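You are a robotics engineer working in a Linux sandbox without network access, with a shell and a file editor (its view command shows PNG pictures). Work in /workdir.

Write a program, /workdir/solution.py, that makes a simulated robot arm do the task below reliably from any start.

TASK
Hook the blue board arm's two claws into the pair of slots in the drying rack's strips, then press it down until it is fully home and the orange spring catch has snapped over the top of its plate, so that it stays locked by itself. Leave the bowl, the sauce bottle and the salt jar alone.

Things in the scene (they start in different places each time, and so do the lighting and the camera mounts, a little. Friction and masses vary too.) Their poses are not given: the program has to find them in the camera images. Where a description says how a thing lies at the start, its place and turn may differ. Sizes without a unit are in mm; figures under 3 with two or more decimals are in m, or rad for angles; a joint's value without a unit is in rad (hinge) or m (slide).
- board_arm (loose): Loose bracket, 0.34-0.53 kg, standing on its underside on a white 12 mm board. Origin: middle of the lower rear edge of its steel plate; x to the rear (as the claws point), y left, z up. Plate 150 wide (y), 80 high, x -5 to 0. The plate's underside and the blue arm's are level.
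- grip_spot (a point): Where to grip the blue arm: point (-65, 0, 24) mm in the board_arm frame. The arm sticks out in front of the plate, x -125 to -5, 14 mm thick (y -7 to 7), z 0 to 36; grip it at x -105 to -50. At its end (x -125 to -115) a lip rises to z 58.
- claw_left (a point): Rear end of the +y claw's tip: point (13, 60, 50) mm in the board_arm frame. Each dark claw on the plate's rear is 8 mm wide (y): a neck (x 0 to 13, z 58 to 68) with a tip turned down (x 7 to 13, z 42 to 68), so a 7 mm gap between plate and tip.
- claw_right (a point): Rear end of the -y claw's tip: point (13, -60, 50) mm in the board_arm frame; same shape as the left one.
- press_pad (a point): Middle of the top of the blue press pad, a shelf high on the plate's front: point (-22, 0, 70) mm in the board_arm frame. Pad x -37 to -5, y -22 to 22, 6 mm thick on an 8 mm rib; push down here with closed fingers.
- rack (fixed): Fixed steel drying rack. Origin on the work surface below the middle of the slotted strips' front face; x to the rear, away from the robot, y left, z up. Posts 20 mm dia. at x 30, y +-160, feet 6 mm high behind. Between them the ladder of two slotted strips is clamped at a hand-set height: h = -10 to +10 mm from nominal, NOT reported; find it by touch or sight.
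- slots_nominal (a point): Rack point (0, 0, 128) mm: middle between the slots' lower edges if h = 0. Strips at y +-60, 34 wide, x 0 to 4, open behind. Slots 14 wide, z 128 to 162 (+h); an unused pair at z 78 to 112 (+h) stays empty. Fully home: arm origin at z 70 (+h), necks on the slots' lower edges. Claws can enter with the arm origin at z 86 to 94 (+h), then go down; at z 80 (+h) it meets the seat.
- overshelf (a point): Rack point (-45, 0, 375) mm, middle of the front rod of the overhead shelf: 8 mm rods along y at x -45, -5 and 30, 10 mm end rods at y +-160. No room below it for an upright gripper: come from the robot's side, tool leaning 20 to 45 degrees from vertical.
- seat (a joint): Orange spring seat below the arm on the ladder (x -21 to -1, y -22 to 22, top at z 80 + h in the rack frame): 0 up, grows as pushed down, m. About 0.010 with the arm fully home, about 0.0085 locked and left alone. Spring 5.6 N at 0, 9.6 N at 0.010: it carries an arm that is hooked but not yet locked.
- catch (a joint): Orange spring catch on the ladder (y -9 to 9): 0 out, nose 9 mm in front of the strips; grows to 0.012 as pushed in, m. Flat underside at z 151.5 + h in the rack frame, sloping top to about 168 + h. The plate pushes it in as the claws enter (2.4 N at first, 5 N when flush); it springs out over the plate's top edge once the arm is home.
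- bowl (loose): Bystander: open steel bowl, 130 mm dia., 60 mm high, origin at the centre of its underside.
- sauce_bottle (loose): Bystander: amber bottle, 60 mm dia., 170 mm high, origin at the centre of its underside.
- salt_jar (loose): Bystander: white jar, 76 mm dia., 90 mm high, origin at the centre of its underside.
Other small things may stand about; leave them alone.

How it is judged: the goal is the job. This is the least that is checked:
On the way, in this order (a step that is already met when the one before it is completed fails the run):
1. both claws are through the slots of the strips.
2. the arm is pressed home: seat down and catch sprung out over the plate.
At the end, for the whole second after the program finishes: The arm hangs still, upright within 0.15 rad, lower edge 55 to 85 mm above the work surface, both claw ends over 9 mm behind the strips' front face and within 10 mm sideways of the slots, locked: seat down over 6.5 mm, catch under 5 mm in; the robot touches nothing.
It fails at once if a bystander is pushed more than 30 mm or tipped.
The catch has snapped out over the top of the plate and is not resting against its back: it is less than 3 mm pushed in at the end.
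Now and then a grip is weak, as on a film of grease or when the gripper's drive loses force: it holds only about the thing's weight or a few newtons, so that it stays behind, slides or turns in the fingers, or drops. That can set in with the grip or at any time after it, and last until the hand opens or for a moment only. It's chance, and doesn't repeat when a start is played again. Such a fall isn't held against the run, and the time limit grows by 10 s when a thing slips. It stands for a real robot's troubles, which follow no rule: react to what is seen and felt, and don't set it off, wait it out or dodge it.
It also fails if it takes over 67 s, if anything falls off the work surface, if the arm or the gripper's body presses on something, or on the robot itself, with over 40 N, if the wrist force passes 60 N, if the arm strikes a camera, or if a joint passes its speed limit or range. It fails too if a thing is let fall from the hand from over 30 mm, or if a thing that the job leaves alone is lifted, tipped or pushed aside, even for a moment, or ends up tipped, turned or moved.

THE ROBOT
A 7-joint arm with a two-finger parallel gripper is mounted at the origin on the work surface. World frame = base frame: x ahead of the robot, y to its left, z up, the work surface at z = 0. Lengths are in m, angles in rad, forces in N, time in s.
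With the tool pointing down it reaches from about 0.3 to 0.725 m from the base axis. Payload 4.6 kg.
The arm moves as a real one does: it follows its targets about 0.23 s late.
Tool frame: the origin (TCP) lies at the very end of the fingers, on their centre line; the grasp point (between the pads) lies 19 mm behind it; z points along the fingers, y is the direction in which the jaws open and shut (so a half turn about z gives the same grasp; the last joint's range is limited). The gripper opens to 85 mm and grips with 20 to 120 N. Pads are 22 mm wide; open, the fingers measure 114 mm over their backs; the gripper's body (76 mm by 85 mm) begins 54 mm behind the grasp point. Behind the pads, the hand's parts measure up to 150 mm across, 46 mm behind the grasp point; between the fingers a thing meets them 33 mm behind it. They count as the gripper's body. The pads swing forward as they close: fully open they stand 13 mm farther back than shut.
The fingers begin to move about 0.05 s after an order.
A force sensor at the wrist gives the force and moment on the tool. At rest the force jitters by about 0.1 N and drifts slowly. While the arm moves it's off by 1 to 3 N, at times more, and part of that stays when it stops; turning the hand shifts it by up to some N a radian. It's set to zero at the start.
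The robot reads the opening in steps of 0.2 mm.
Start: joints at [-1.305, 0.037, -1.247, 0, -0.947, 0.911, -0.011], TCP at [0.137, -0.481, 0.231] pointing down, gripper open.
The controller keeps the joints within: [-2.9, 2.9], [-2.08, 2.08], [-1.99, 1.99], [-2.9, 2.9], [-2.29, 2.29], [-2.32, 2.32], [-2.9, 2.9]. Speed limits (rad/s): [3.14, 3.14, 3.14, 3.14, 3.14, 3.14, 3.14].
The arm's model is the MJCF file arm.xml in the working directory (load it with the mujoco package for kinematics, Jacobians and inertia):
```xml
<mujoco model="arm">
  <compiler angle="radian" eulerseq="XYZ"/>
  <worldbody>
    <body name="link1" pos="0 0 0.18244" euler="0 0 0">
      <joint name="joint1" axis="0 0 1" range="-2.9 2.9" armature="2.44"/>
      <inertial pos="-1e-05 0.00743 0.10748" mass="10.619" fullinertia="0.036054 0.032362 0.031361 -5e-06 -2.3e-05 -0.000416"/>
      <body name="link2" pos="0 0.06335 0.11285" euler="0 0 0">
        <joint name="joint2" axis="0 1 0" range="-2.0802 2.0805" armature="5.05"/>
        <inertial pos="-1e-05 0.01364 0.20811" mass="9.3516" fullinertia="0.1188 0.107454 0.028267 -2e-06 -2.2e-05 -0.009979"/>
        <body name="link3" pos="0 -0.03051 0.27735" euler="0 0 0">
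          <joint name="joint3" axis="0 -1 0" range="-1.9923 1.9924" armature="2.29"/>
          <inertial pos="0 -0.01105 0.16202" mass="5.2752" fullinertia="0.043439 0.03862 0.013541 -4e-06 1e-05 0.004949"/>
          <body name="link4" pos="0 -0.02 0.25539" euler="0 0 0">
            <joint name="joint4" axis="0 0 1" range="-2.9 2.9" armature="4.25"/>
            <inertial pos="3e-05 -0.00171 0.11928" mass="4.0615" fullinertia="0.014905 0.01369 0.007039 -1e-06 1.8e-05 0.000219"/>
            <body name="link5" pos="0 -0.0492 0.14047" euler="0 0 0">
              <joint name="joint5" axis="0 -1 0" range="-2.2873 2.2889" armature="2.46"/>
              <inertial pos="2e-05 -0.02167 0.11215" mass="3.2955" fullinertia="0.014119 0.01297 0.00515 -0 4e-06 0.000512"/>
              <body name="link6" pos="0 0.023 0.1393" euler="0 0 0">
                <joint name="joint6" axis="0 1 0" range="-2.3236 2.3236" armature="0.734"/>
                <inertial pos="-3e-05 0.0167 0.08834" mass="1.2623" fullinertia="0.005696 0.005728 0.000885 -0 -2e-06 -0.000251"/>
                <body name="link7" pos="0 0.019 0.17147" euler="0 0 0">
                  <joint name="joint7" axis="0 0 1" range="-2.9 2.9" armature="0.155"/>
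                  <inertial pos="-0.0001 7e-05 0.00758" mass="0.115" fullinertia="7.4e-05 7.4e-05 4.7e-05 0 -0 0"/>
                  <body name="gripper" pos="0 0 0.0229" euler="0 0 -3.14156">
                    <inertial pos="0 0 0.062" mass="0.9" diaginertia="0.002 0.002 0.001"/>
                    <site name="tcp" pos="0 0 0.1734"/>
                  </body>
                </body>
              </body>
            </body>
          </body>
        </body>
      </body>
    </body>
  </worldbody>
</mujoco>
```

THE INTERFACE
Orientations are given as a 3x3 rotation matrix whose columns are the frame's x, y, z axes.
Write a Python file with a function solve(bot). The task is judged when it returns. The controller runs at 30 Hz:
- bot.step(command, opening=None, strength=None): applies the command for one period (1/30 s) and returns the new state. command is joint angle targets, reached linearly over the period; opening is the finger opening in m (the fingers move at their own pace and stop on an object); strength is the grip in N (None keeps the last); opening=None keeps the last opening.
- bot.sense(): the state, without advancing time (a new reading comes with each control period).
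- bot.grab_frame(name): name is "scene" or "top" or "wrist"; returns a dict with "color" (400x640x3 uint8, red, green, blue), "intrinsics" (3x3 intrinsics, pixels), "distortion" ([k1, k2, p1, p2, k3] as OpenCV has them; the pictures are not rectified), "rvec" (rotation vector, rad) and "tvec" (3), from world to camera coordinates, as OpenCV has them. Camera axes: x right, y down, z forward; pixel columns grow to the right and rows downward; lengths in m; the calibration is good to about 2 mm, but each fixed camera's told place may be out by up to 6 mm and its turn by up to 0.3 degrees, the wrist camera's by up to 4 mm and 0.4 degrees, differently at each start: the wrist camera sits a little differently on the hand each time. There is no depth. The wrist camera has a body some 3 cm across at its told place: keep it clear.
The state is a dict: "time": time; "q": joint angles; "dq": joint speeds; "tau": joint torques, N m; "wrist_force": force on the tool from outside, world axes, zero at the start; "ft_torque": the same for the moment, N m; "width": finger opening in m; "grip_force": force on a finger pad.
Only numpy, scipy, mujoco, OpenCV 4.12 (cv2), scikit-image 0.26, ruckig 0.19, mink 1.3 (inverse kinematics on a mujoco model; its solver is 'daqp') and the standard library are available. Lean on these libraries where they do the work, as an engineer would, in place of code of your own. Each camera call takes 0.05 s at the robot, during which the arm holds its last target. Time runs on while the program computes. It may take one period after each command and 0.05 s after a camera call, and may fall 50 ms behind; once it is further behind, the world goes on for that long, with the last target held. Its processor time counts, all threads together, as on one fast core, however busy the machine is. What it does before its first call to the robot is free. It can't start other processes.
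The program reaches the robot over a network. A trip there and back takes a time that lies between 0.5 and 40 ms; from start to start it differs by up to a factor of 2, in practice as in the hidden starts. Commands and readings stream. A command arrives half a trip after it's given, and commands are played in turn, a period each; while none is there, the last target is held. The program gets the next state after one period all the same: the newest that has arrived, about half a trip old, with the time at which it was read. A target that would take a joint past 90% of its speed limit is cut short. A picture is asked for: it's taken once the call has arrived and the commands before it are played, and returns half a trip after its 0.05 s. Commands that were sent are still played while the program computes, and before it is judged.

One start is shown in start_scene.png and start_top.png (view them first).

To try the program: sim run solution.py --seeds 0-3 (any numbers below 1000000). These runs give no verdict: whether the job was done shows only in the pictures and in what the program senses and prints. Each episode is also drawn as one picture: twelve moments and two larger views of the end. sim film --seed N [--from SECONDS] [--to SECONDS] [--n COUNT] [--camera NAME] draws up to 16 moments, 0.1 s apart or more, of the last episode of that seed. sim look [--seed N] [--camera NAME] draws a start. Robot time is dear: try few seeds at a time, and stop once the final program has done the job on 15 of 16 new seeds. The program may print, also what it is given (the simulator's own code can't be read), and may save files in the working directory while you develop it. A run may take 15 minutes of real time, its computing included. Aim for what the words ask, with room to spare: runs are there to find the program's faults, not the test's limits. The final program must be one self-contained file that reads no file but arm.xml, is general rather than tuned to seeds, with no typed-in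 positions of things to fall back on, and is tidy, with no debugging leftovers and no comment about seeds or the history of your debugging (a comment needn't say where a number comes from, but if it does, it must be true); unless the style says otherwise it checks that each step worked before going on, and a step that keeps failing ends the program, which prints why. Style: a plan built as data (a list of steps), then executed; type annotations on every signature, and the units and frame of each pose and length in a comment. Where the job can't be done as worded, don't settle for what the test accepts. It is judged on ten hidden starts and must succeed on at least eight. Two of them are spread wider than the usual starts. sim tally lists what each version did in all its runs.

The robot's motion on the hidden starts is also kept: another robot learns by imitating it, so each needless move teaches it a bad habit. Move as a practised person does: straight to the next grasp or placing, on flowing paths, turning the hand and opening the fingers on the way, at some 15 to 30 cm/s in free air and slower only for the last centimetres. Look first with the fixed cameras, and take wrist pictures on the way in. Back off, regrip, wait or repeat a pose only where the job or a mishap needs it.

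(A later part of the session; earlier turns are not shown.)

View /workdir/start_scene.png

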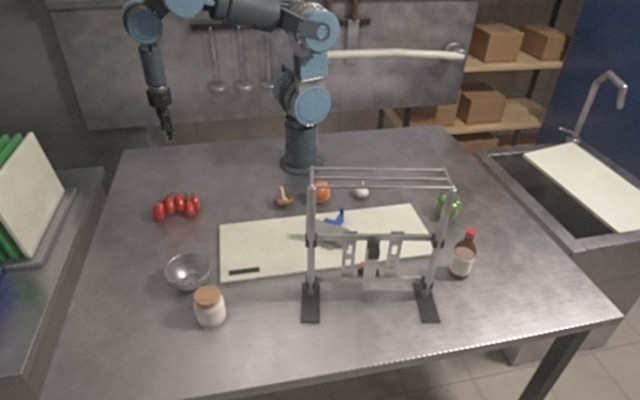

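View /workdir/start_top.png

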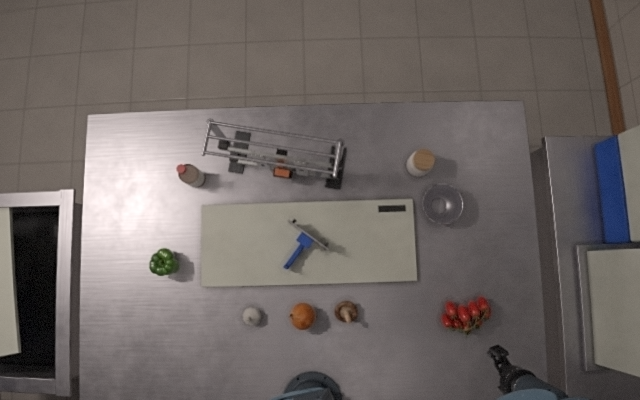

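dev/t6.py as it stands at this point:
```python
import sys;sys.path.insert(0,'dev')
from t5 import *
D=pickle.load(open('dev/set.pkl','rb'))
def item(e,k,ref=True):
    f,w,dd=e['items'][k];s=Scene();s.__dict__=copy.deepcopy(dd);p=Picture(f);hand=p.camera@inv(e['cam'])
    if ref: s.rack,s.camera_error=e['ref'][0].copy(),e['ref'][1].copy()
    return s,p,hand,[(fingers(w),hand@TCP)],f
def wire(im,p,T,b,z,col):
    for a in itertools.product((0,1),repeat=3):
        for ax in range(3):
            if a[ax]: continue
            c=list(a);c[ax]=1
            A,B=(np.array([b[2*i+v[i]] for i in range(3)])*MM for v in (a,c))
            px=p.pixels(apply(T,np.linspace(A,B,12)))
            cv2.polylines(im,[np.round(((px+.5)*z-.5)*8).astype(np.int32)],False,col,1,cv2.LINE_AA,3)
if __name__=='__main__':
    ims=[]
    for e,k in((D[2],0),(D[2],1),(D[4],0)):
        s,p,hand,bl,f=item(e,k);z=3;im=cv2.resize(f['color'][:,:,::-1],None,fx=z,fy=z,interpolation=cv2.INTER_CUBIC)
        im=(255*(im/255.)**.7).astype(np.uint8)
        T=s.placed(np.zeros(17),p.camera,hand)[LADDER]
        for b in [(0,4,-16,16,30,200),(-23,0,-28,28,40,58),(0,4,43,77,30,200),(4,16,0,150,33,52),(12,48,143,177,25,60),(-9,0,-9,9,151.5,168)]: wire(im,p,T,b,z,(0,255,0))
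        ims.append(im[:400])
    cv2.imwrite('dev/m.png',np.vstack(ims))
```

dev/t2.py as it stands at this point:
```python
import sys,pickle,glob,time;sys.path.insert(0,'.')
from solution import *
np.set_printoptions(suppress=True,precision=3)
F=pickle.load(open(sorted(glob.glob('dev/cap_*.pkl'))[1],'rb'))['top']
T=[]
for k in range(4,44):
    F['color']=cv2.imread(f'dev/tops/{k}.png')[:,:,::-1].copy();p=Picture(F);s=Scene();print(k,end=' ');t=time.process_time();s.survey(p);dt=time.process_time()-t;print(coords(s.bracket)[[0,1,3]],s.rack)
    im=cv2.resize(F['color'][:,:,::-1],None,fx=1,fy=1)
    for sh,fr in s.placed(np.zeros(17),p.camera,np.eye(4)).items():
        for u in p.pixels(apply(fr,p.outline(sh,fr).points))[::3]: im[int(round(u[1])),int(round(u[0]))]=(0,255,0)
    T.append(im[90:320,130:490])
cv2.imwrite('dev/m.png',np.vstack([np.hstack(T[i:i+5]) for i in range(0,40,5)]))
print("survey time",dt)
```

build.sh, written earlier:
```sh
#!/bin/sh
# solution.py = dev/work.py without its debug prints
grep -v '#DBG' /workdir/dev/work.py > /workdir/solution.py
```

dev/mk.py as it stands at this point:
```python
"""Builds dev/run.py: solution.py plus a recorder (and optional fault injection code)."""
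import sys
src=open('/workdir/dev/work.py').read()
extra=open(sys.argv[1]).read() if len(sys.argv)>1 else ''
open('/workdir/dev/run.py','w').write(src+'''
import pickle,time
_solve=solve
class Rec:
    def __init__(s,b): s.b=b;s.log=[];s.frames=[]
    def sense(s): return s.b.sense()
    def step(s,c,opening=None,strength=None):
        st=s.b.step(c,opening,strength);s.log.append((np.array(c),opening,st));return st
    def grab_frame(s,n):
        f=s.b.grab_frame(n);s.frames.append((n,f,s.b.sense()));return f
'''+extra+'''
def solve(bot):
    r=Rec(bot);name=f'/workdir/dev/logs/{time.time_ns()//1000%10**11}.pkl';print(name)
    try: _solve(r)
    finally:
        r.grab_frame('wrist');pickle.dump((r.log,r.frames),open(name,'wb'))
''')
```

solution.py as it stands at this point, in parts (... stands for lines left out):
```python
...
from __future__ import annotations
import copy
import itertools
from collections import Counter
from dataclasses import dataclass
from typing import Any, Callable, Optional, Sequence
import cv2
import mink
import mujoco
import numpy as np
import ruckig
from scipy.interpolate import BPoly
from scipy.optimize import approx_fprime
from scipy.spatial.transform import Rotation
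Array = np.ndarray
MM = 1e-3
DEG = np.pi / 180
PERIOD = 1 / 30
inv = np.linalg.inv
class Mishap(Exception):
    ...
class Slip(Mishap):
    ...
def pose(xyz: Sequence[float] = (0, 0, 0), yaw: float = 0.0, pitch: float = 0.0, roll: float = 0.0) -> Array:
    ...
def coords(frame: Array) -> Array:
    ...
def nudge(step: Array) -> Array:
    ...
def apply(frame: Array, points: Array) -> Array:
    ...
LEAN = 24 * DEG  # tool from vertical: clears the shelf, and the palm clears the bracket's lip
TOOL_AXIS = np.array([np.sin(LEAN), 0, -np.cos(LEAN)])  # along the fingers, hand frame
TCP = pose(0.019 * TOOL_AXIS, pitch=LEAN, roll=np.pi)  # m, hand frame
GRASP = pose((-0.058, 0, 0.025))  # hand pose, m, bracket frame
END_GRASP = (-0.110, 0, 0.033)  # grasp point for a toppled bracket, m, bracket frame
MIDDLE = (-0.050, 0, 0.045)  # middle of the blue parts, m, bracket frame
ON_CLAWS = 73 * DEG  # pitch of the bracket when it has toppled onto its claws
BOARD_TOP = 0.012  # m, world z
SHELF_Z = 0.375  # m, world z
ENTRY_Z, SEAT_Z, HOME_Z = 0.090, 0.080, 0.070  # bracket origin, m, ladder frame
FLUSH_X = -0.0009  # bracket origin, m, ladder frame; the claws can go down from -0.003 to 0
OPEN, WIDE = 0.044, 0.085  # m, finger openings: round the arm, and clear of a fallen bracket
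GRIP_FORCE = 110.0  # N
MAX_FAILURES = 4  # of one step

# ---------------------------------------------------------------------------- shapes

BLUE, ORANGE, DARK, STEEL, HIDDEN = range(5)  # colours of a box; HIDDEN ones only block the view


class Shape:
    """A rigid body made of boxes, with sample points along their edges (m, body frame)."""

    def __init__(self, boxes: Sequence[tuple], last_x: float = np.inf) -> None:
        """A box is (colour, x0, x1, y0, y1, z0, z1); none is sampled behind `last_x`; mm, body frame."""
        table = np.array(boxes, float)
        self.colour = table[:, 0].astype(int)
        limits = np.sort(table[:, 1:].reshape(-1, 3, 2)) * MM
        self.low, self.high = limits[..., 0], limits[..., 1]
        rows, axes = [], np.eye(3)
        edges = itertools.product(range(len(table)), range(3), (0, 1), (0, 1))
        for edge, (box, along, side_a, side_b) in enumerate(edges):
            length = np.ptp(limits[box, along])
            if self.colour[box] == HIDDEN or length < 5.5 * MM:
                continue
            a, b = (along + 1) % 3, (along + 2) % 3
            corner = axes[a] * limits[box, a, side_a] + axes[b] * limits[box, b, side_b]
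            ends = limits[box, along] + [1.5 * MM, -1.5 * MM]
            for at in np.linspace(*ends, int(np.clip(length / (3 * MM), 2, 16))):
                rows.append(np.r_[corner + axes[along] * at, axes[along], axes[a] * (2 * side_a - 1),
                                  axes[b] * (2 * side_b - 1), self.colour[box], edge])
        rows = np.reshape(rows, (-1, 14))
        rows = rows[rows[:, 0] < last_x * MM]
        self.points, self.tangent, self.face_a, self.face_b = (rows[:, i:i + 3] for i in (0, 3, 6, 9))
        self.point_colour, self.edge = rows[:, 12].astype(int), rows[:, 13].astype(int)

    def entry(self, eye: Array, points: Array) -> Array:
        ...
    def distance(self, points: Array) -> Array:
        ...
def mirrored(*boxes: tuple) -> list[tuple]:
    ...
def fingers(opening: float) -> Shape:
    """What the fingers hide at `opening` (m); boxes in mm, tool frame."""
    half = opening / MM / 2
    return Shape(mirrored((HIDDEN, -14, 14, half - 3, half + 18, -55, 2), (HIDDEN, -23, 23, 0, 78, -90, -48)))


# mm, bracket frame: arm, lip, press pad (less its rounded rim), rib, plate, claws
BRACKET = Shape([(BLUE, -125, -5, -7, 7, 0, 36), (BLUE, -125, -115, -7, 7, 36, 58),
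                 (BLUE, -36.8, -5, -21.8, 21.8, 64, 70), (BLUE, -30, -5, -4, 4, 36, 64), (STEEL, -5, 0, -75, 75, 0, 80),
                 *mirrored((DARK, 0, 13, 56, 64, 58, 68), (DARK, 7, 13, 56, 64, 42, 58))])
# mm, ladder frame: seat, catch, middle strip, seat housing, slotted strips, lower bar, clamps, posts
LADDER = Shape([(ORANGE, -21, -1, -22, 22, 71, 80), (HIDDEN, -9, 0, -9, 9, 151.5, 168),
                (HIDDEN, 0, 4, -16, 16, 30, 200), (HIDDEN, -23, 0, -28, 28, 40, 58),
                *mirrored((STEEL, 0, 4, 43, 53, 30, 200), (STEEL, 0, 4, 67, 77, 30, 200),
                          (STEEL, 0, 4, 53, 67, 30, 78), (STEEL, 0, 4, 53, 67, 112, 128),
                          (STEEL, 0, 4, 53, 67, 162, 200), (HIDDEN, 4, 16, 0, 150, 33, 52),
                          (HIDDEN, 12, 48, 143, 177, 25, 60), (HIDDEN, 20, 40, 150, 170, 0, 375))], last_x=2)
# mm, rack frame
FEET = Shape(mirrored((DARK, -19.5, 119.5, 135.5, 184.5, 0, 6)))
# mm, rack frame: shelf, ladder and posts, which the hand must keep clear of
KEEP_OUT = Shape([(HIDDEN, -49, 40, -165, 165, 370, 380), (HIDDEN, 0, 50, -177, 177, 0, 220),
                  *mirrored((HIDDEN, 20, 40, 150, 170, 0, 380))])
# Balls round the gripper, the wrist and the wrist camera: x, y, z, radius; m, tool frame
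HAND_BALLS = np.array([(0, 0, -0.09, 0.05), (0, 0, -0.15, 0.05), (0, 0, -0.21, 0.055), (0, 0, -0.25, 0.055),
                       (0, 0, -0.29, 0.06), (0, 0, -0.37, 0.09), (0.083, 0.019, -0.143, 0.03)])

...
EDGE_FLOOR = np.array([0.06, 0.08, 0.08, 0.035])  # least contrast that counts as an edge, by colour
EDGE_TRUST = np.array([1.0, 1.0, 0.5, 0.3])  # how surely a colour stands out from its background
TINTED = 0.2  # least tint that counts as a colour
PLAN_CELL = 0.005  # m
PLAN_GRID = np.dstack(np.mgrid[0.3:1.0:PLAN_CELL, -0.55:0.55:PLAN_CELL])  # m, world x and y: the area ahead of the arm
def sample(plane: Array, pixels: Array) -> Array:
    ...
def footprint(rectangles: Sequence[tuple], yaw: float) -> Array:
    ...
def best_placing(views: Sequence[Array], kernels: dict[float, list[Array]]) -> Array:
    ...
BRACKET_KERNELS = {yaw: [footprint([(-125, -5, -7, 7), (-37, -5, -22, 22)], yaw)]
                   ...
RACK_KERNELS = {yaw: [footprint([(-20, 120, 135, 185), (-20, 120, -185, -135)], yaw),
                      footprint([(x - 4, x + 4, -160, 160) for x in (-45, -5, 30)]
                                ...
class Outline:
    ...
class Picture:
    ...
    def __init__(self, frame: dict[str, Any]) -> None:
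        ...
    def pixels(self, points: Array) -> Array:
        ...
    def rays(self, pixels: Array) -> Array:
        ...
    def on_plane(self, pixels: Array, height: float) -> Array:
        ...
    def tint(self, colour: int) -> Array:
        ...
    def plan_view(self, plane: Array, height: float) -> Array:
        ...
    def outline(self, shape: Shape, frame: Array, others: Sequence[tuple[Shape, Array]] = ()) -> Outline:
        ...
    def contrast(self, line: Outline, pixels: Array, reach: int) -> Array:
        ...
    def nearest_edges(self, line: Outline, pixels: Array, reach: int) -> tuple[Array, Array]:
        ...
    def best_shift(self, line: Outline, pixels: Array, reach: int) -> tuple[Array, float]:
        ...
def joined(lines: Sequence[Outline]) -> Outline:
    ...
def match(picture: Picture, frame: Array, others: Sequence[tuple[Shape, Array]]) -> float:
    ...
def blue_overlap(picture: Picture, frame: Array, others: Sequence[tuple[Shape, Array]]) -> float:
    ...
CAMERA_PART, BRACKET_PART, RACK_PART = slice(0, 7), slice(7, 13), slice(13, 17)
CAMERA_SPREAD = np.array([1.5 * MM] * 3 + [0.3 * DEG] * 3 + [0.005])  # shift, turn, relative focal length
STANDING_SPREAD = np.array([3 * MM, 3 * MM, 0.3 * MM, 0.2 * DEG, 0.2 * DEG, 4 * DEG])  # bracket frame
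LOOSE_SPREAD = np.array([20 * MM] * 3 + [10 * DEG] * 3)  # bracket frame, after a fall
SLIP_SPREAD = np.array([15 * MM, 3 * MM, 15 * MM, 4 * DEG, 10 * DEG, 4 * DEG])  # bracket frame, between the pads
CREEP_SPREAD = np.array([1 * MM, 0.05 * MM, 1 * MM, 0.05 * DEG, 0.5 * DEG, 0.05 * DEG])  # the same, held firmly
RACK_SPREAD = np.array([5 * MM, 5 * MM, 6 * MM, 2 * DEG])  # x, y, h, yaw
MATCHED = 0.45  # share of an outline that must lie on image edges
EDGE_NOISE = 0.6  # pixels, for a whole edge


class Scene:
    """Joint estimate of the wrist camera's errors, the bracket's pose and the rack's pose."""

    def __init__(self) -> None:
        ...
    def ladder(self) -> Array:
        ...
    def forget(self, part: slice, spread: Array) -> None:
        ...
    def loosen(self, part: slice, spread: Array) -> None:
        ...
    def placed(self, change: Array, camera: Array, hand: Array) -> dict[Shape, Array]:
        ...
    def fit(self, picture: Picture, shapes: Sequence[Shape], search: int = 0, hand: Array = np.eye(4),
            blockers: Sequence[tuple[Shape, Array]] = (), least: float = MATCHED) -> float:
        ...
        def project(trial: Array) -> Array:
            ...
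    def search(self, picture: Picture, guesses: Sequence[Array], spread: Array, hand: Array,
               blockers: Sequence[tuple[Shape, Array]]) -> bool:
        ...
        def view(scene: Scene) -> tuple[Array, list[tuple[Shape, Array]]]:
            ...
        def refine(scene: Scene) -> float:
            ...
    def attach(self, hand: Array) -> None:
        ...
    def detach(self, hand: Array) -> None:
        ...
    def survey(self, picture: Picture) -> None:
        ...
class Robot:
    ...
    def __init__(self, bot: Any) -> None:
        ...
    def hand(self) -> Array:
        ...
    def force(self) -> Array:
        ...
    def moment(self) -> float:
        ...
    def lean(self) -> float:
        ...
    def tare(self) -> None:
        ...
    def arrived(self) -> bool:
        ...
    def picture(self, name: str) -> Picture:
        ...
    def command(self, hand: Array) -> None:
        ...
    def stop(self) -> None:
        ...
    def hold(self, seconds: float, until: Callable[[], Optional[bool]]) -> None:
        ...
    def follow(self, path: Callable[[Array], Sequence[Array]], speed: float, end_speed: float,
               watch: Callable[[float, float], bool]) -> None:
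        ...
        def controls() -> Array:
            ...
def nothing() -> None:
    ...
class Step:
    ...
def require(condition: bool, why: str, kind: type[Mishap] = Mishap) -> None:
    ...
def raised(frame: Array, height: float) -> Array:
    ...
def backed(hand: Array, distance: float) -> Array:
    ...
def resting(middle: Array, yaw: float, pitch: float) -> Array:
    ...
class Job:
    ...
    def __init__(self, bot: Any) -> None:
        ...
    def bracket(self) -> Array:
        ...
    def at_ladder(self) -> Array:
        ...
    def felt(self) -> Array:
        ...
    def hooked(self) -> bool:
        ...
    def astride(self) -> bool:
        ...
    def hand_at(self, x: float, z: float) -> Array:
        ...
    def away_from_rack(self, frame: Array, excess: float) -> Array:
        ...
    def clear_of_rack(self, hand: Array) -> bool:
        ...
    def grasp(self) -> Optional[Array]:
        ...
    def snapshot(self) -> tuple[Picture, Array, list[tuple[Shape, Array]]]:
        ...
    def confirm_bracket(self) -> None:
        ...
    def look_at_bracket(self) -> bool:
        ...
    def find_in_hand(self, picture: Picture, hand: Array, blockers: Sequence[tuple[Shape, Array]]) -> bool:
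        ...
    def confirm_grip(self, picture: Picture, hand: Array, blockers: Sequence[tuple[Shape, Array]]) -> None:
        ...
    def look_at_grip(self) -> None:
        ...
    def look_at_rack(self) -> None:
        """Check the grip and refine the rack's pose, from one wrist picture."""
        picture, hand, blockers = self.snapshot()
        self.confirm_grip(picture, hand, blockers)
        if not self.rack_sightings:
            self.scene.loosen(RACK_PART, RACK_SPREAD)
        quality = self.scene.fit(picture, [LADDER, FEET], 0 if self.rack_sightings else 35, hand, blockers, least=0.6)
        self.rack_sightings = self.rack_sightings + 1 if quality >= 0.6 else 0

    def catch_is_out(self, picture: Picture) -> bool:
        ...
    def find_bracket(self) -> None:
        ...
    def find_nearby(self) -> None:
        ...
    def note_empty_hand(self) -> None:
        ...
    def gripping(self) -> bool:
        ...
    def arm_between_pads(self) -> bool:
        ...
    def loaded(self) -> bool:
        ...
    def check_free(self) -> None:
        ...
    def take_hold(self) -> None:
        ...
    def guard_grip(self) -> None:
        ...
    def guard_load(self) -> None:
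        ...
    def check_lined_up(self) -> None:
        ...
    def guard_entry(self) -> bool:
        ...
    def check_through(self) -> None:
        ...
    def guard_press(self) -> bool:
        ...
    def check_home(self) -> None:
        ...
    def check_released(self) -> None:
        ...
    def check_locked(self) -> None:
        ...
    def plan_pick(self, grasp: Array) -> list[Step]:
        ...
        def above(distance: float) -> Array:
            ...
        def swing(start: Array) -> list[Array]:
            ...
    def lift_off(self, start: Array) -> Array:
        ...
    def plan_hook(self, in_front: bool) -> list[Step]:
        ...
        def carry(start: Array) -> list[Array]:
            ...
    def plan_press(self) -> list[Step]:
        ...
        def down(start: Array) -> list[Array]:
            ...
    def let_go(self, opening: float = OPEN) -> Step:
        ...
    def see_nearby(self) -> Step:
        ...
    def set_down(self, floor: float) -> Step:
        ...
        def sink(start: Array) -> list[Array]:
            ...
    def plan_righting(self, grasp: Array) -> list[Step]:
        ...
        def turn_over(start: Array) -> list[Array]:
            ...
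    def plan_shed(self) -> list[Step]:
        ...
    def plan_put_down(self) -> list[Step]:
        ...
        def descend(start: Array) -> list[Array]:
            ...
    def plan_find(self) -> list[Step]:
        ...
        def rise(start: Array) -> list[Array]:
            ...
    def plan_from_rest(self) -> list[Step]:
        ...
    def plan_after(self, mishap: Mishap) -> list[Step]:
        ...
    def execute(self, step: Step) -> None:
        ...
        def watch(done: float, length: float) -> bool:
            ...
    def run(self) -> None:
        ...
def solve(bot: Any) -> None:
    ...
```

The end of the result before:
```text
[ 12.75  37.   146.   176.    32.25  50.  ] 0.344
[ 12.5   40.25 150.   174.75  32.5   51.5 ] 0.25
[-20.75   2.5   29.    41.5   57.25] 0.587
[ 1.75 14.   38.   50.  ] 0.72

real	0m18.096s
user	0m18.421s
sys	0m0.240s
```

```bash
cd /workdir && cat > dev/t8.py <<'EOF'
import sys;sys.path.insert(0,'dev')
from t6 import *
B=eval(sys.argv[1])
ims=[]
for e,k in((D[2],1),(D[3],1),(D[4],1),(D[-2],0),(D[-1],4)):
    s,p,hand,bl,f=item(e,k);z=4;im=cv2.resize(f['color'][:,:,::-1],None,fx=z,fy=z,interpolation=cv2.INTER_CUBIC)
    im=(255*(im/255.)**.6).astype(np.uint8);raw=im.copy()
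    T=s.placed(np.zeros(17),p.camera,hand)[LADDER]
    for b in mirrored(*[(0,*b) for b in B]): wire(im,p,T,b[1:],z,(0,255,0))
    row=[]
    for y in (.16,-.16):
        c=(p.pixels(apply(T,[(.028,y,.04)]))[0]*z).astype(int);x0=np.clip(c[0]-230,0,640*z-460);y0=np.clip(c[1]-160,0,9999)
        row+=[raw[y0:y0+300,x0:x0+460],im[y0:y0+300,x0:x0+460]]
    ims.append(np.hstack(row))
cv2.imwrite('dev/m.png',np.vstack(ims))
EOF
python dev/t8.py "[(14,46,144,176,30,50),(4,14,0,150,35,50)]"
```

View /workdir/dev/m.png

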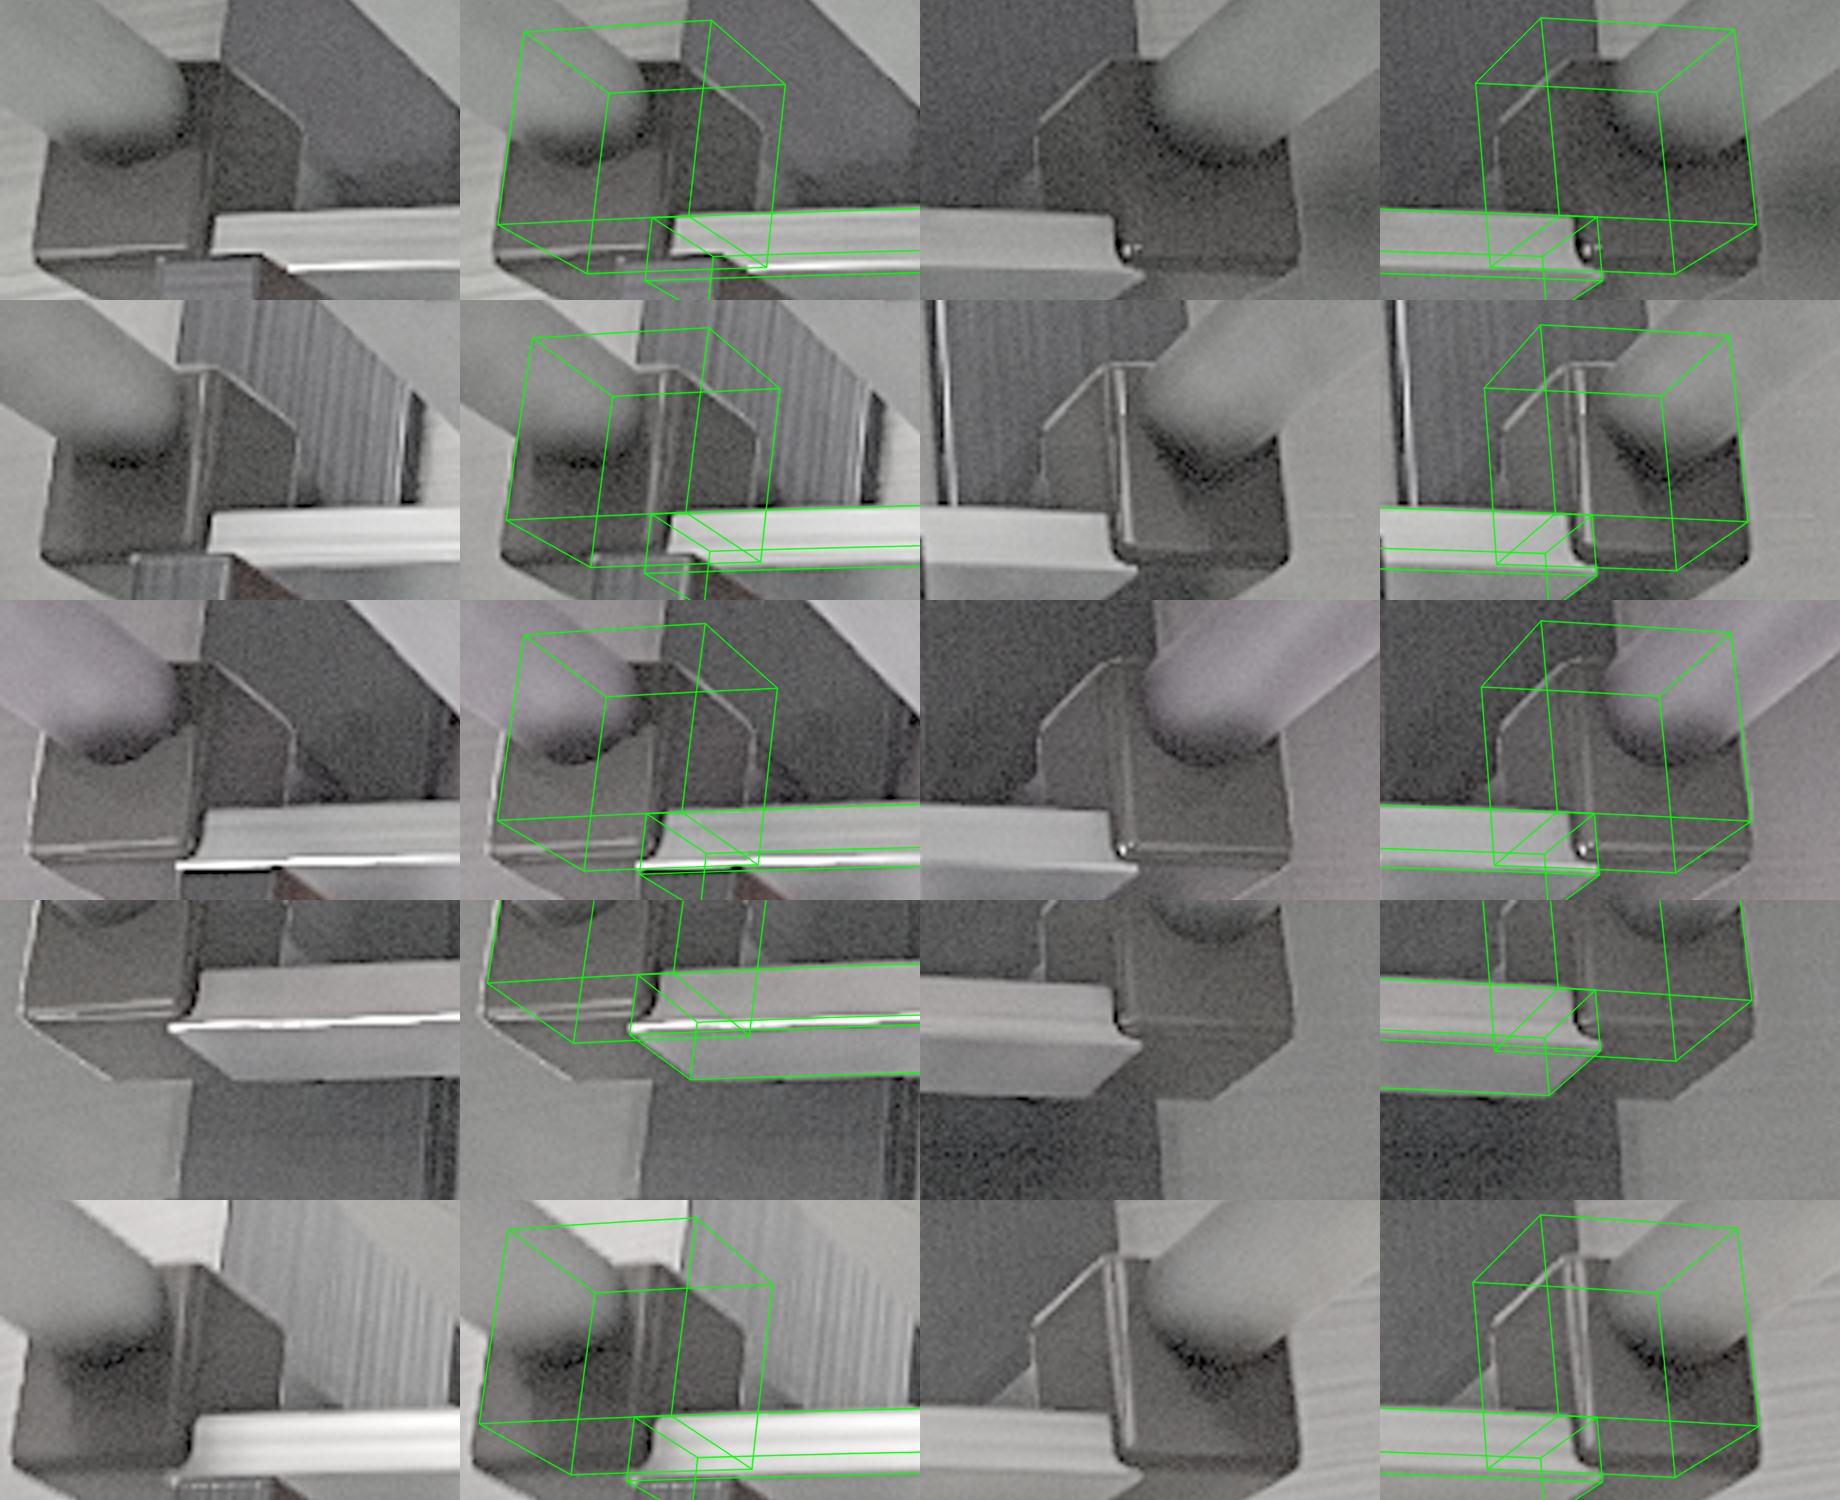

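```bash
cd /workdir && cat > dev/t9.py <<'EOF'
import sys;sys.path.insert(0,'dev')
from t6 import *
import work
def mask(sh,keep):
    k=keep(sh)
    for n in ('points','tangent','face_a','face_b','point_colour','edge'): setattr(sh,n,getattr(sh,n)[k])
    return sh
def ladder(bar=HIDDEN,housing=HIDDEN,mid=HIDDEN,rear=False):
    sh=Shape([(ORANGE, -21, -1, -22, 22, 71, 80), (HIDDEN, -9, 0, -9, 9, 151.5, 168),
                (mid, 0, 4, -16, 16, 30, 200), (housing, -22.5, 0, -28.5, 28.5, 40, 58),
                *mirrored((STEEL, 0, 4, 43, 53, 30, 200), (STEEL, 0, 4, 67, 77, 30, 200),
                          (STEEL, 0, 4, 53, 67, 30, 78), (STEEL, 0, 4, 53, 67, 112, 128),
                          (STEEL, 0, 4, 53, 67, 162, 200), (bar, 4, 14, 0, 146, 35, 50),
                          (HIDDEN, 8, 40, 146, 175, 29, 53), (HIDDEN, 20, 40, 150, 170, 0, 375))])
    return sh if rear else mask(sh,lambda s:(s.points[:,0]<.002)|(s.edge//12>=14))
def feet(toe): 
    sh=Shape(mirrored((DARK, -19.5, 119.5, 135.5, 184.5, 0, 6)))
    return sh if toe else mask(sh,lambda s:s.points[:,0]>.005)
V={'old':(work.LADDER,work.FEET),'notoe':(ladder(),feet(0)),'bar+toe':(ladder(STEEL),feet(1)),'bar':(ladder(STEEL),feet(0)),'bar,hous':(ladder(STEEL,DARK),feet(0)),
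   'bar,rear':(ladder(STEEL,rear=True),feet(0)),'bar,rear,mid':(ladder(STEEL,mid=STEEL,rear=True),feet(0)),'all':(ladder(STEEL,DARK,STEEL,True),feet(0))}
seqs=[(e,k) for e in D for k in ([0,3,6] if '177535' in e['name'] else [len(e['items'])-3])]
I={(id(e),k+j):item(e,k+j,False) for e,k in seqs for j in range(3)}
def run(name):
    work.LADDER,work.FEET=V[name];rng=np.random.default_rng(0);print(name)
    for e,k in seqs:
        R=[];Q=[]
        for n in range(12):
            s=copy.deepcopy(I[id(e),k][0]);ref=e['ref'][0];s.rack=ref+rng.uniform(-1,1,4)*[.009,.009,0,.025];s.rack[2]=rng.uniform(-.011,.011)+ref[2];seen=0;q=[]
            for j in range(3):
                t,p,hand,bl,f=I[id(e),k+j];s.bracket=t.bracket
                if not seen:s.loosen(RACK_PART,RACK_SPREAD)
                qq=s.fit(p,[work.LADDER,work.FEET],0 if seen else 35,hand,bl,least=.5);seen=seen+1 if qq>=.5 else 0;q.append(qq)
            R.append((s.rack-ref)*[1e3,1e3,1e3,57.3]);Q.append(q)
        R,Q=np.array(R),np.array(Q);good=(abs(R)/[1.5,1.5,2,.8]).max(1)<1
        print('  ',e['name'][-10:-4],k,'good',good.sum(),'med',np.median(R,0),'qmin good',Q[good].min(0) if good.any() else '', 'bad',np.c_[Q,R][~good][:2].ravel())
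if __name__=='__main__':
    for n in sys.argv[1:] or V: run(n)
EOF
time python dev/t9.py
```

```text
old
   174968 0 good 12 med [-0.07  0.01 -0.03 -0.02] qmin good [0.82 0.79 0.77] bad []
   246505 0 good 12 med [ 0.18  0.03  0.   -0.02] qmin good [0.76 0.82 0.81] bad []
   263036 0 good 12 med [-0.05  0.04  0.03 -0.05] qmin good [1.   0.97 0.97] bad []
   463038 0 good 12 med [-0.02  0.01 -0.16 -0.02] qmin good [0.81 0.84 0.82] bad []
   246134 0 good 12 med [-0.07 -0.   -0.01 -0.02] qmin good [0.96 0.96 0.96] bad []
   813085 0 good 12 med [ 0.34  0.01 -0.13 -0.01] qmin good [0.87 0.87 0.93] bad []
   648392 0 good 12 med [ 0.18 -0.04 -0.16  0.  ] qmin good [0.94 0.89 0.94] bad []
   482961 2 good 12 med [-0.53 -0.02  0.14 -0.05] qmin good [0.65 0.71 0.72] bad []
   001919 5 good 12 med [-0.88 -0.08  0.2  -0.1 ] qmin good [0.77 0.76 0.76] bad []
   959281 0 good 12 med [ 0.17  0.04  0.08 -0.01] qmin good [0.93 0.95 0.91] bad []
   987817 0 good 12 med [ 0.05  0.04  0.03 -0.  ] qmin good [0.91 0.95 0.94] bad []
   516298 0 good 6 med [-0.61 -0.06 -0.24 -0.21] qmin good [0.5  0.58 0.55] bad [ 0.66  0.61  0.46 -2.36 -0.09  3.4  -1.43  0.45  0.55  0.53  2.4  -0.19 -7.49  2.2 ]
   516298 3 good 7 med [-0.57 -0.    0.05 -0.14] qmin good [0.7  0.65 0.58] bad [ 0.65  0.59  0.39 -2.13  0.02  2.65 -1.3   0.65  0.62  0.4  -2.31  0.05  2.67 -1.3 ]
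   516298 6 good 12 med [-0.5   0.07  0.07 -0.07] qmin good [0.78 0.74 0.58] bad []
notoe
   174968 0 good 12 med [-0.11 -0.01 -0.41  0.03] qmin good [0.8  0.76 0.68] bad []
   246505 0 good 12 med [ 0.16  0.01 -0.26  0.05] qmin good [0.79 0.82 0.75] bad []
   263036 0 good 12 med [ 0.06  0.05  0.11 -0.06] qmin good [1.   0.97 0.95] bad []
   463038 0 good 12 med [ 0.01  0.04 -0.46  0.  ] qmin good [0.83 0.82 0.74] bad []
   246134 0 good 12 med [-0.01  0.06 -0.05 -0.08] qmin good [0.96 0.96 0.9 ] bad []
   813085 0 good 12 med [ 0.33  0.   -0.19  0.01] qmin good [0.91 0.88 0.89] bad []
   648392 0 good 12 med [ 0.22 -0.03 -0.17 -0.02] qmin good [0.94 0.89 0.95] bad []
   482961 2 good 12 med [-0.63 -0.07 -0.15  0.03] qmin good [0.64 0.73 0.71] bad []
   001919 5 good 12 med [-0.92 -0.11 -0.15 -0.03] qmin good [0.75 0.73 0.74] bad []
   959281 0 good 12 med [0.3  0.03 0.09 0.04] qmin good [0.97 0.92 0.85] bad []
   987817 0 good 12 med [ 0.08  0.09  0.11 -0.07] qmin good [0.94 0.93 0.92] bad []
   516298 0 good 12 med [-0.52  0.07 -0.24 -0.19] qmin good [0.51 0.68 0.79] bad []
   516298 3 good 12 med [-0.6   0.01 -0.13 -0.14] qmin good [0.76 0.74 0.74] bad []
   516298 6 good 12 med [-0.49  0.04 -0.15 -0.08] qmin good [0.79 0.79 0.71] bad []
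bar+toe
   174968 0 good 10 med [-0.3   0.05  0.56 -0.02] qmin good [0.72 0.69 0.76] bad [ 0.81  0.71  0.64 -2.43  0.44  4.62 -0.14  0.76  0.72  0.65 -2.34  0.54  4.3  -0.14]
   246505 0 good 11 med [ 0.22  0.04 -0.13 -0.05] qmin good [0.74 0.8  0.83] bad [ 0.75  0.69  0.52 -0.67  0.2   2.77 -0.11]
   263036 0 good 12 med [-0.05  0.03  0.16 -0.05] qmin good [0.96 0.95 0.97] bad []
   463038 0 good 12 med [ 0.08  0.02 -0.48 -0.01] qmin good [0.82 0.85 0.84] bad []
   246134 0 good 12 med [-0.05  0.01 -0.15 -0.04] qmin good [0.91 0.93 0.96] bad []
   813085 0 good 12 med [ 0.35 -0.02  0.03  0.04] qmin good [0.87 0.87 0.92] bad []
   648392 0 good 12 med [ 0.2  -0.05  0.03  0.02] qmin good [0.88 0.88 0.99] bad []
   482961 2 good 12 med [-0.83  0.1   0.83  0.08] qmin good [0.62 0.66 0.74] bad []
   001919 5 good 12 med [-0.91 -0.14  0.31 -0.05] qmin good [0.73 0.78 0.78] bad []
   959281 0 good 12 med [ 0.07  0.05  0.14 -0.04] qmin good [0.89 0.85 0.66] bad []
   987817 0 good 12 med [ 0.06  0.04  0.06 -0.02] qmin good [0.88 0.92 0.94] bad []
   516298 0 good 1 med [-1.79 -0.22  2.15 -0.32] qmin good [0.39 0.7  0.61] bad [ 0.57  0.61  0.52 -1.64 -0.34  2.13 -0.31  0.57  0.62  0.5  -1.82 -0.31  2.23 -0.33]
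   516298 3 good 11 med [-0.75  0.03  0.98 -0.21] qmin good [0.65 0.63 0.52] bad [ 0.51  0.53  0.56  2.48 -0.23 -7.61  2.28]
   516298 6 good 8 med [-0.81  0.02  1.16 -0.19] qmin good [0.74 0.73 0.53] bad [ 0.76  0.74  0.52 -1.68 -0.41  2.51 -0.24  0.76  0.71  0.53 -1.34 -0.14  2.15 -0.24]
bar
   174968 0 good 6 med [-1.69  0.33  3.31 -0.07] qmin good [0.7  0.71 0.7 ] bad [ 0.79  0.69  0.68 -2.57  0.33  4.78 -0.16  0.79  0.69  0.69 -2.54  0.36  4.74 -0.14]
   246505 0 good 12 med [ 0.23  0.03 -0.18 -0.01] qmin good [0.76 0.8  0.77] bad []
   263036 0 good 12 med [ 0.11  0.07  0.4  -0.11] qmin good [0.95 0.93 0.94] bad []
   463038 0 good 12 med [ 0.11  0.02 -0.52 -0.02] qmin good [0.81 0.83 0.76] bad []
   246134 0 good 11 med [ 0.03  0.14  0.64 -0.21] qmin good [0.91 0.93 0.86] bad [ 0.9   0.9   0.83 -0.41 -0.1   2.02 -0.29]
   813085 0 good 12 med [ 0.36 -0.03  0.    0.04] qmin good [0.88 0.86 0.9 ] bad []
   648392 0 good 12 med [ 0.09 -0.01  1.12 -0.11] qmin good [0.87 0.87 0.91] bad []
   482961 2 good 12 med [-0.81 -0.01  0.65  0.19] qmin good [0.59 0.68 0.68] bad []
   001919 5 good 11 med [-0.98 -0.18 -0.    0.01] qmin good [0.68 0.73 0.66] bad [ 0.69  0.69  0.64 -1.82 -0.18  2.56 -0.06]
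   959281 0 good 10 med [-0.09 -0.14  1.78 -0.19] qmin good [0.93 0.88 0.78] bad [ 0.94  0.89  0.78 -0.31 -0.26  2.23 -0.22  0.94  0.89  0.78 -0.09 -0.18  2.04 -0.2 ]
   987817 0 good 12 med [ 0.09  0.1   0.25 -0.1 ] qmin good [0.89 0.9  0.88] bad []
   516298 0 good 0 med [-1.89 -0.28  2.47 -0.31] qmin good  bad [ 0.6   0.71  0.67 -1.67 -0.3   2.3  -0.32  0.6   0.73  0.69 -1.77 -0.37  2.46 -0.28]
   516298 3 good 12 med [-0.77  0.03  1.14 -0.23] qmin good [0.75 0.77 0.68] bad []
   516298 6 good 4 med [-1.44 -0.38  2.44 -0.21] qmin good [0.76 0.78 0.67] bad [ 0.75  0.76  0.67 -1.19 -0.2   2.21 -0.22  0.77  0.7   0.64 -1.8  -0.6   3.   -0.18]
bar,hous
   174968 0 good 11 med [-0.23 -0.49  1.36  0.09] qmin good [0.63 0.65 0.64] bad [ 0.64  0.71  0.65 -0.85 -0.97  2.67 -0.01]
   246505 0 good 12 med [0.2  0.01 0.07 0.08] qmin good [0.66 0.78 0.74] bad []
   263036 0 good 12 med [ 0.1   0.05  0.52 -0.11] qmin good [0.88 0.91 0.95] bad []
   463038 0 good 0 med [-1.43 -1.18  3.27 -0.01] qmin good  bad [ 0.73  0.78  0.71 -1.37 -1.2   3.25 -0.01  0.67  0.78  0.71 -1.48 -1.17  3.25 -0.01]
   246134 0 good 12 med [ 0.    0.1   0.74 -0.18] qmin good [0.8  0.92 0.86] bad []
   813085 0 good 10 med [ 0.26 -0.07  0.36  0.07] qmin good [0.74 0.85 0.87] bad [ 0.7   0.78  0.72 -0.53 -0.94  2.86 -0.06  0.71  0.78  0.74 -0.51 -0.93  2.81 -0.07]
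   648392 0 good 12 med [-0.08 -0.08  1.34 -0.12] qmin good [0.74 0.87 0.89] bad []
   482961 2 good 12 med [-0.7  -0.23  0.41  0.27] qmin good [0.58 0.64 0.69] bad []
   001919 5 good 7 med [-1.46 -0.31  1.35 -0.04] qmin good [0.62 0.74 0.67] bad [ 0.62  0.75  0.68 -1.88 -0.55  2.34 -0.14  0.62  0.74  0.68 -1.96 -0.57  2.57 -0.13]
   959281 0 good 12 med [ 0.18  0.05  0.02 -0.02] qmin good [0.77 0.87 0.87] bad []
   987817 0 good 12 med [ 0.09  0.14  0.25 -0.11] qmin good [0.76 0.89 0.82] bad []
   516298 0 good 0 med [-1.77 -0.24  2.29 -0.35] qmin good  bad [ 0.53  0.7   0.65 -1.58 -0.24  2.17 -0.36  0.52  0.7   0.65 -1.76 -0.25  2.3  -0.36]
   516298 3 good 12 med [-0.91 -0.05  1.46 -0.23] qmin good [0.73 0.77 0.68] bad []
   516298 6 good 2 med [-1.59 -0.44  2.48 -0.23] qmin good [0.68 0.81 0.66] bad [ 0.66  0.8   0.67 -1.52 -0.44  2.47 -0.24  0.68  0.81  0.67 -1.6  -0.45  2.64 -0.23]
bar,rear
   174968 0 good 6 med [-1.32  0.09  2.51 -0.05] qmin good [0.7  0.77 0.71] bad [ 0.79  0.72  0.69 -2.53  0.37  4.82 -0.09  0.79  0.72  0.69 -2.52  0.37  4.82 -0.08]
   246505 0 good 12 med [ 0.25 -0.07  0.02  0.01] qmin good [0.77 0.81 0.82] bad []
   263036 0 good 12 med [ 0.28  0.05  0.54 -0.1 ] qmin good [0.93 0.91 0.92] bad []
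   463038 0 good 12 med [-0.03  0.04 -0.76 -0.01] qmin good [0.83 0.85 0.81] bad []
   246134 0 good 12 med [ 0.04  0.14  0.29 -0.17] qmin good [0.91 0.93 0.88] bad []
   813085 0 good 12 med [ 0.38  0.01 -0.12  0.03] qmin good [0.87 0.87 0.88] bad []
   648392 0 good 12 med [ 0.24 -0.01  0.58 -0.04] qmin good [0.88 0.88 0.92] bad []
   482961 2 good 12 med [-0.59 -0.25  0.33  0.11] qmin good [0.61 0.75 0.77] bad []
   001919 5 good 12 med [-0.88 -0.24  0.14  0.02] qmin good [0.72 0.73 0.71] bad []
   959281 0 good 12 med [ 0.23  0.04  1.11 -0.14] qmin good [0.89 0.86 0.77] bad []
   987817 0 good 12 med [ 0.08  0.13  0.11 -0.09] qmin good [0.89 0.9  0.88] bad []
   516298 0 good 4 med [-1.16  0.3   2.14 -0.28] qmin good [0.58 0.74 0.66] bad [ 0.6   0.76  0.66 -1.11  0.28  2.17 -0.29  0.65  0.72  0.64 -2.66 -0.12  4.27 -0.28]
   516298 3 good 12 med [-0.85  0.11  1.13 -0.19] qmin good [0.75 0.78 0.7 ] bad []
   516298 6 good 12 med [-0.74  0.14  1.33 -0.11] qmin good [0.76 0.79 0.7 ] bad []
bar,rear,mid
   174968 0 good 6 med [-1.26  0.02  2.42 -0.04] qmin good [0.7  0.76 0.68] bad [ 0.79  0.68  0.65 -2.54  0.35  4.86 -0.09  0.79  0.68  0.64 -2.54  0.36  4.85 -0.08]
   246505 0 good 12 med [ 0.24 -0.15  0.04  0.02] qmin good [0.76 0.8  0.79] bad []
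   263036 0 good 12 med [ 0.26  0.    0.57 -0.09] qmin good [0.92 0.9  0.88] bad []
   463038 0 good 12 med [-0.02 -0.02 -0.74 -0.01] qmin good [0.82 0.8  0.76] bad []
   246134 0 good 12 med [ 0.03  0.08  0.38 -0.18] qmin good [0.92 0.91 0.81] bad []
   813085 0 good 12 med [ 0.4  -0.07 -0.08  0.04] qmin good [0.87 0.86 0.86] bad []
   648392 0 good 12 med [ 0.17 -0.11  0.81 -0.05] qmin good [0.88 0.87 0.89] bad []
   482961 2 good 12 med [-0.57 -0.31  0.28  0.11] qmin good [0.62 0.71 0.71] bad []
   001919 5 good 12 med [-0.86 -0.3   0.16  0.01] qmin good [0.72 0.71 0.68] bad []
   959281 0 good 12 med [ 0.12 -0.14  1.23 -0.13] qmin good [0.89 0.84 0.73] bad []
   987817 0 good 12 med [ 0.08  0.08  0.2  -0.1 ] qmin good [0.89 0.89 0.85] bad []
   516298 0 good 1 med [-1.38  0.22  2.19 -0.27] qmin good [0.59 0.76 0.68] bad [ 0.62  0.76  0.68 -1.06  0.21  2.07 -0.27  0.62  0.76  0.65 -1.35  0.2   2.16 -0.27]
   516298 3 good 12 med [-0.94 -0.02  1.35 -0.19] qmin good [0.74 0.78 0.65] bad []
   516298 6 good 12 med [-0.81  0.03  1.32 -0.09] qmin good [0.74 0.79 0.67] bad []
all
   174968 0 good 12 med [-0.01 -0.35  0.94  0.13] qmin good [0.62 0.71 0.65] bad []
   246505 0 good 12 med [ 0.19 -0.2   0.35  0.11] qmin good [0.67 0.8  0.78] bad []
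   263036 0 good 12 med [ 0.26 -0.    0.67 -0.09] qmin good [0.86 0.88 0.88] bad []
   463038 0 good 12 med [-0.02 -0.05 -0.3   0.02] qmin good [0.67 0.77 0.77] bad []
   246134 0 good 12 med [-0.    0.08  0.56 -0.17] qmin good [0.81 0.9  0.8 ] bad []
   813085 0 good 12 med [ 0.24 -0.18  0.49  0.1 ] qmin good [0.74 0.83 0.76] bad []
   648392 0 good 12 med [-0.02 -0.14  1.08 -0.09] qmin good [0.75 0.86 0.82] bad []
   482961 2 good 12 med [-0.74 -0.29  0.55  0.22] qmin good [0.53 0.6  0.66] bad []
   001919 5 good 12 med [-0.99 -0.25  0.78  0.09] qmin good [0.63 0.72 0.66] bad []
   959281 0 good 12 med [0.28 0.02 0.1  0.01] qmin good [0.75 0.84 0.81] bad []
   987817 0 good 12 med [ 0.07  0.11  0.24 -0.1 ] qmin good [0.76 0.88 0.82] bad []
   516298 0 good 0 med [-1.36  0.17  2.23 -0.22] qmin good  bad [ 0.52  0.73  0.66 -1.15  0.16  2.12 -0.22  0.53  0.73  0.66 -1.38  0.16  2.28 -0.24]
   516298 3 good 12 med [-0.96 -0.08  1.67 -0.19] qmin good [0.73 0.77 0.65] bad []
   516298 6 good 12 med [-0.89 -0.06  1.77 -0.09] qmin good [0.66 0.8  0.66] bad []

real	1m37.400s
user	1m37.631s
sys	0m0.231s
```

```bash
cd /workdir && cat > dev/edit3.py <<'EOF'
p='/workdir/dev/work.py'
s=open(p).read()
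def rep(a,b,n=1):
    global s
    assert s.count(a)==n,(a,s.count(a))
    s=s.replace(a,b)
rep('''boxes: Sequence[tuple], last_x: float = np.inf) -> None:
        """A box is (colour, x0, x1, y0, y1, z0, z1); none is sampled behind `last_x`; mm, body frame."""''',
'''boxes: Sequence[tuple], first_x: float = -np.inf, last_x: float = np.inf) -> None:
        """A box is (colour, x0, x1, y0, y1, z0, z1), sampled from `first_x` to `last_x`; mm, body frame."""''')
rep('rows = rows[rows[:, 0] < last_x * MM]','rows = rows[(rows[:, 0] > first_x * MM) & (rows[:, 0] < last_x * MM)]')
rep('''# mm, rack frame
FEET = Shape(mirrored((DARK, -19.5, 119.5, 135.5, 184.5, 0, 6)))''','''# mm, rack frame; the board can hide the feet's front ends, so those are not sampled
FEET = Shape(mirrored((DARK, -19.5, 119.5, 135.5, 184.5, 0, 6)), first_x=5)''')
rep('''35, hand, blockers, least=0.6)
        self.rack_sightings = self.rack_sightings + 1 if quality >= 0.6 else 0''','''35, hand, blockers, RACK_MATCHED)
        self.rack_sightings = self.rack_sightings + 1 if quality >= RACK_MATCHED else 0''')
rep('''        quality = self.scene.fit(picture, [LADDER, FEET], 0 if self.rack_sightings else 35, hand, blockers, RACK_MATCHED)
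''','''        search = 0 if self.rack_sightings else 35  # pixels
        quality = self.scene.fit(picture, [LADDER, FEET], search, hand, blockers, RACK_MATCHED)
''')
rep('MATCHED = 0.45  # share of an outline that must lie on image edges','MATCHED, RACK_MATCHED = 0.45, 0.5  # share of an outline that must lie on image edges')
rep('MAX_FAILURES = 4','MAX_FAILURES = 5')
open(p,'w').write(s)
EOF
python dev/edit3.py && dev/build.sh && cat > dev/t10.py <<'EOF'
import sys;sys.path.insert(0,'dev')
from t9 import *
rng=np.random.default_rng(1)
for e in D:
    log,fr=pickle.load(open(e['name'],'rb'));s=Scene();s.survey(Picture(fr[1][1]));print('   err',(s.rack-e['ref'][0])*[1e3,1e3,0,57.3])
for e,k in seqs:
    R=[];Q=[];S=[]
    for n in range(40):
        s=copy.deepcopy(I[id(e),k][0]);ref=e['ref'][0];s.rack=ref+rng.uniform(-1,1,4)*[.012,.012,0,.04];s.rack[2]=rng.uniform(-.012,.012)+ref[2];seen=0;q=[]
        for j in range(3):
            t,p,hand,bl,f=I[id(e),k+j];s.bracket=t.bracket
            if not seen:s.loosen(RACK_PART,RACK_SPREAD)
            qq=s.fit(p,[work.LADDER,work.FEET],0 if seen else 35,hand,bl,least=.5);seen=seen+1 if qq>=.5 else 0;q.append(qq)
        R.append((s.rack-ref)*[1e3,1e3,1e3,57.3]);Q.append(q);S.append(seen>=2)
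    R,Q,S=np.array(R),np.array(Q),np.array(S);good=(abs(R)/[1.5,1.5,2,.8]).max(1)<1
    print('  ',e['name'][-10:-4],k,'good&acc',(good&S).sum(),'rejected',(~S).sum(),'bad&acc',(~good&S).sum(),np.c_[Q,R][~good&S][:2].ravel())
EOF
python dev/t10.py; python dev/t2.py | tail -42 > dev/t2new.txt; grep -c . dev/t2new.txt; grep -i -E "fail|mishap|error" dev/t2new.txt; tail -3 dev/t2new.txt
```

```text
survey 0.7 [ 0.55  0.02  0.01  0.34 -0.   -0.  ] [0.69 0.01 0.   0.13]
   err [-4.75  1.85 -0.    0.23]
survey 0.92 [ 0.49 -0.18  0.01 -0.32 -0.    0.  ] [ 0.71  0.01  0.   -0.04]
   err [-1.65 -1.66 -0.    0.62]
survey 0.88 [ 0.58  0.26  0.01  0.37 -0.    0.  ] [ 0.71 -0.05  0.   -0.1 ]
   err [ 8.44  5.91 -0.    0.25]
survey 0.94 [ 0.56 -0.1   0.01 -0.59 -0.   -0.  ] [ 0.69  0.14 -0.   -0.1 ]
   err [-2.07 -2.04  0.    0.79]
survey 0.98 [ 0.52  0.17  0.01 -0.43  0.   -0.  ] [ 0.7  -0.02  0.   -0.09]
   err [-3.24  0.5   0.    0.31]
survey 0.92 [ 0.55 -0.02  0.01 -0.15 -0.    0.  ] [ 0.7  -0.03  0.    0.11]
   err [ 0.84 -3.18  0.    0.42]
survey 0.95 [0.51 0.24 0.01 0.16 0.   0.  ] [ 0.7  -0.03  0.   -0.14]
   err [-0.53  2.82 -0.    0.19]
survey 0.94 [ 0.58  0.07  0.01 -0.08 -0.   -0.  ] [ 0.71  0.01 -0.   -0.17]
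   err [ 1.34  0.64 -0.    0.92]
survey 0.94 [ 0.58  0.07  0.01 -0.08 -0.   -0.  ] [ 0.71  0.01 -0.   -0.17]
   err [ 1.33  0.35 -0.    0.82]
survey 0.92 [ 0.53 -0.04  0.01 -0.18 -0.   -0.  ] [ 0.7   0.09 -0.    0.19]
   err [-5.39 -5.28  0.    0.59]
survey 0.96 [0.51 0.01 0.01 0.17 0.   0.  ] [ 0.71  0.01  0.   -0.12]
   err [-0.79  5.14 -0.   -0.06]
survey 0.64 [ 0.53  0.12  0.01  0.39 -0.   -0.  ] [ 0.67  0.06  0.   -0.19]
   err [ 6.37  9.85 -0.    0.45]
   174968 0 good&acc 38 rejected 1 bad&acc 1 [ 0.62  0.56  0.54 -1.47 -1.18  3.18  0.11]
   246505 0 good&acc 40 rejected 0 bad&acc 0 []
   263036 0 good&acc 40 rejected 0 bad&acc 0 []
   463038 0 good&acc 40 rejected 0 bad&acc 0 []
   246134 0 good&acc 40 rejected 0 bad&acc 0 []
   813085 0 good&acc 40 rejected 0 bad&acc 0 []
   648392 0 good&acc 40 rejected 0 bad&acc 0 []
   482961 2 good&acc 40 rejected 0 bad&acc 0 []
   001919 5 good&acc 40 rejected 0 bad&acc 0 []
   959281 0 good&acc 40 rejected 0 bad&acc 0 []
   987817 0 good&acc 40 rejected 0 bad&acc 0 []
   516298 0 good&acc 40 rejected 0 bad&acc 0 []
   516298 3 good&acc 40 rejected 0 bad&acc 0 []
   516298 6 good&acc 40 rejected 0 bad&acc 0 []
41
42 [0.546 0.055 0.596] [0.685 0.066 0.    0.081]
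43 [ 0.504 -0.068  0.235] [ 0.716 -0.044  0.     0.133]
survey time 0.5404215749999999
```

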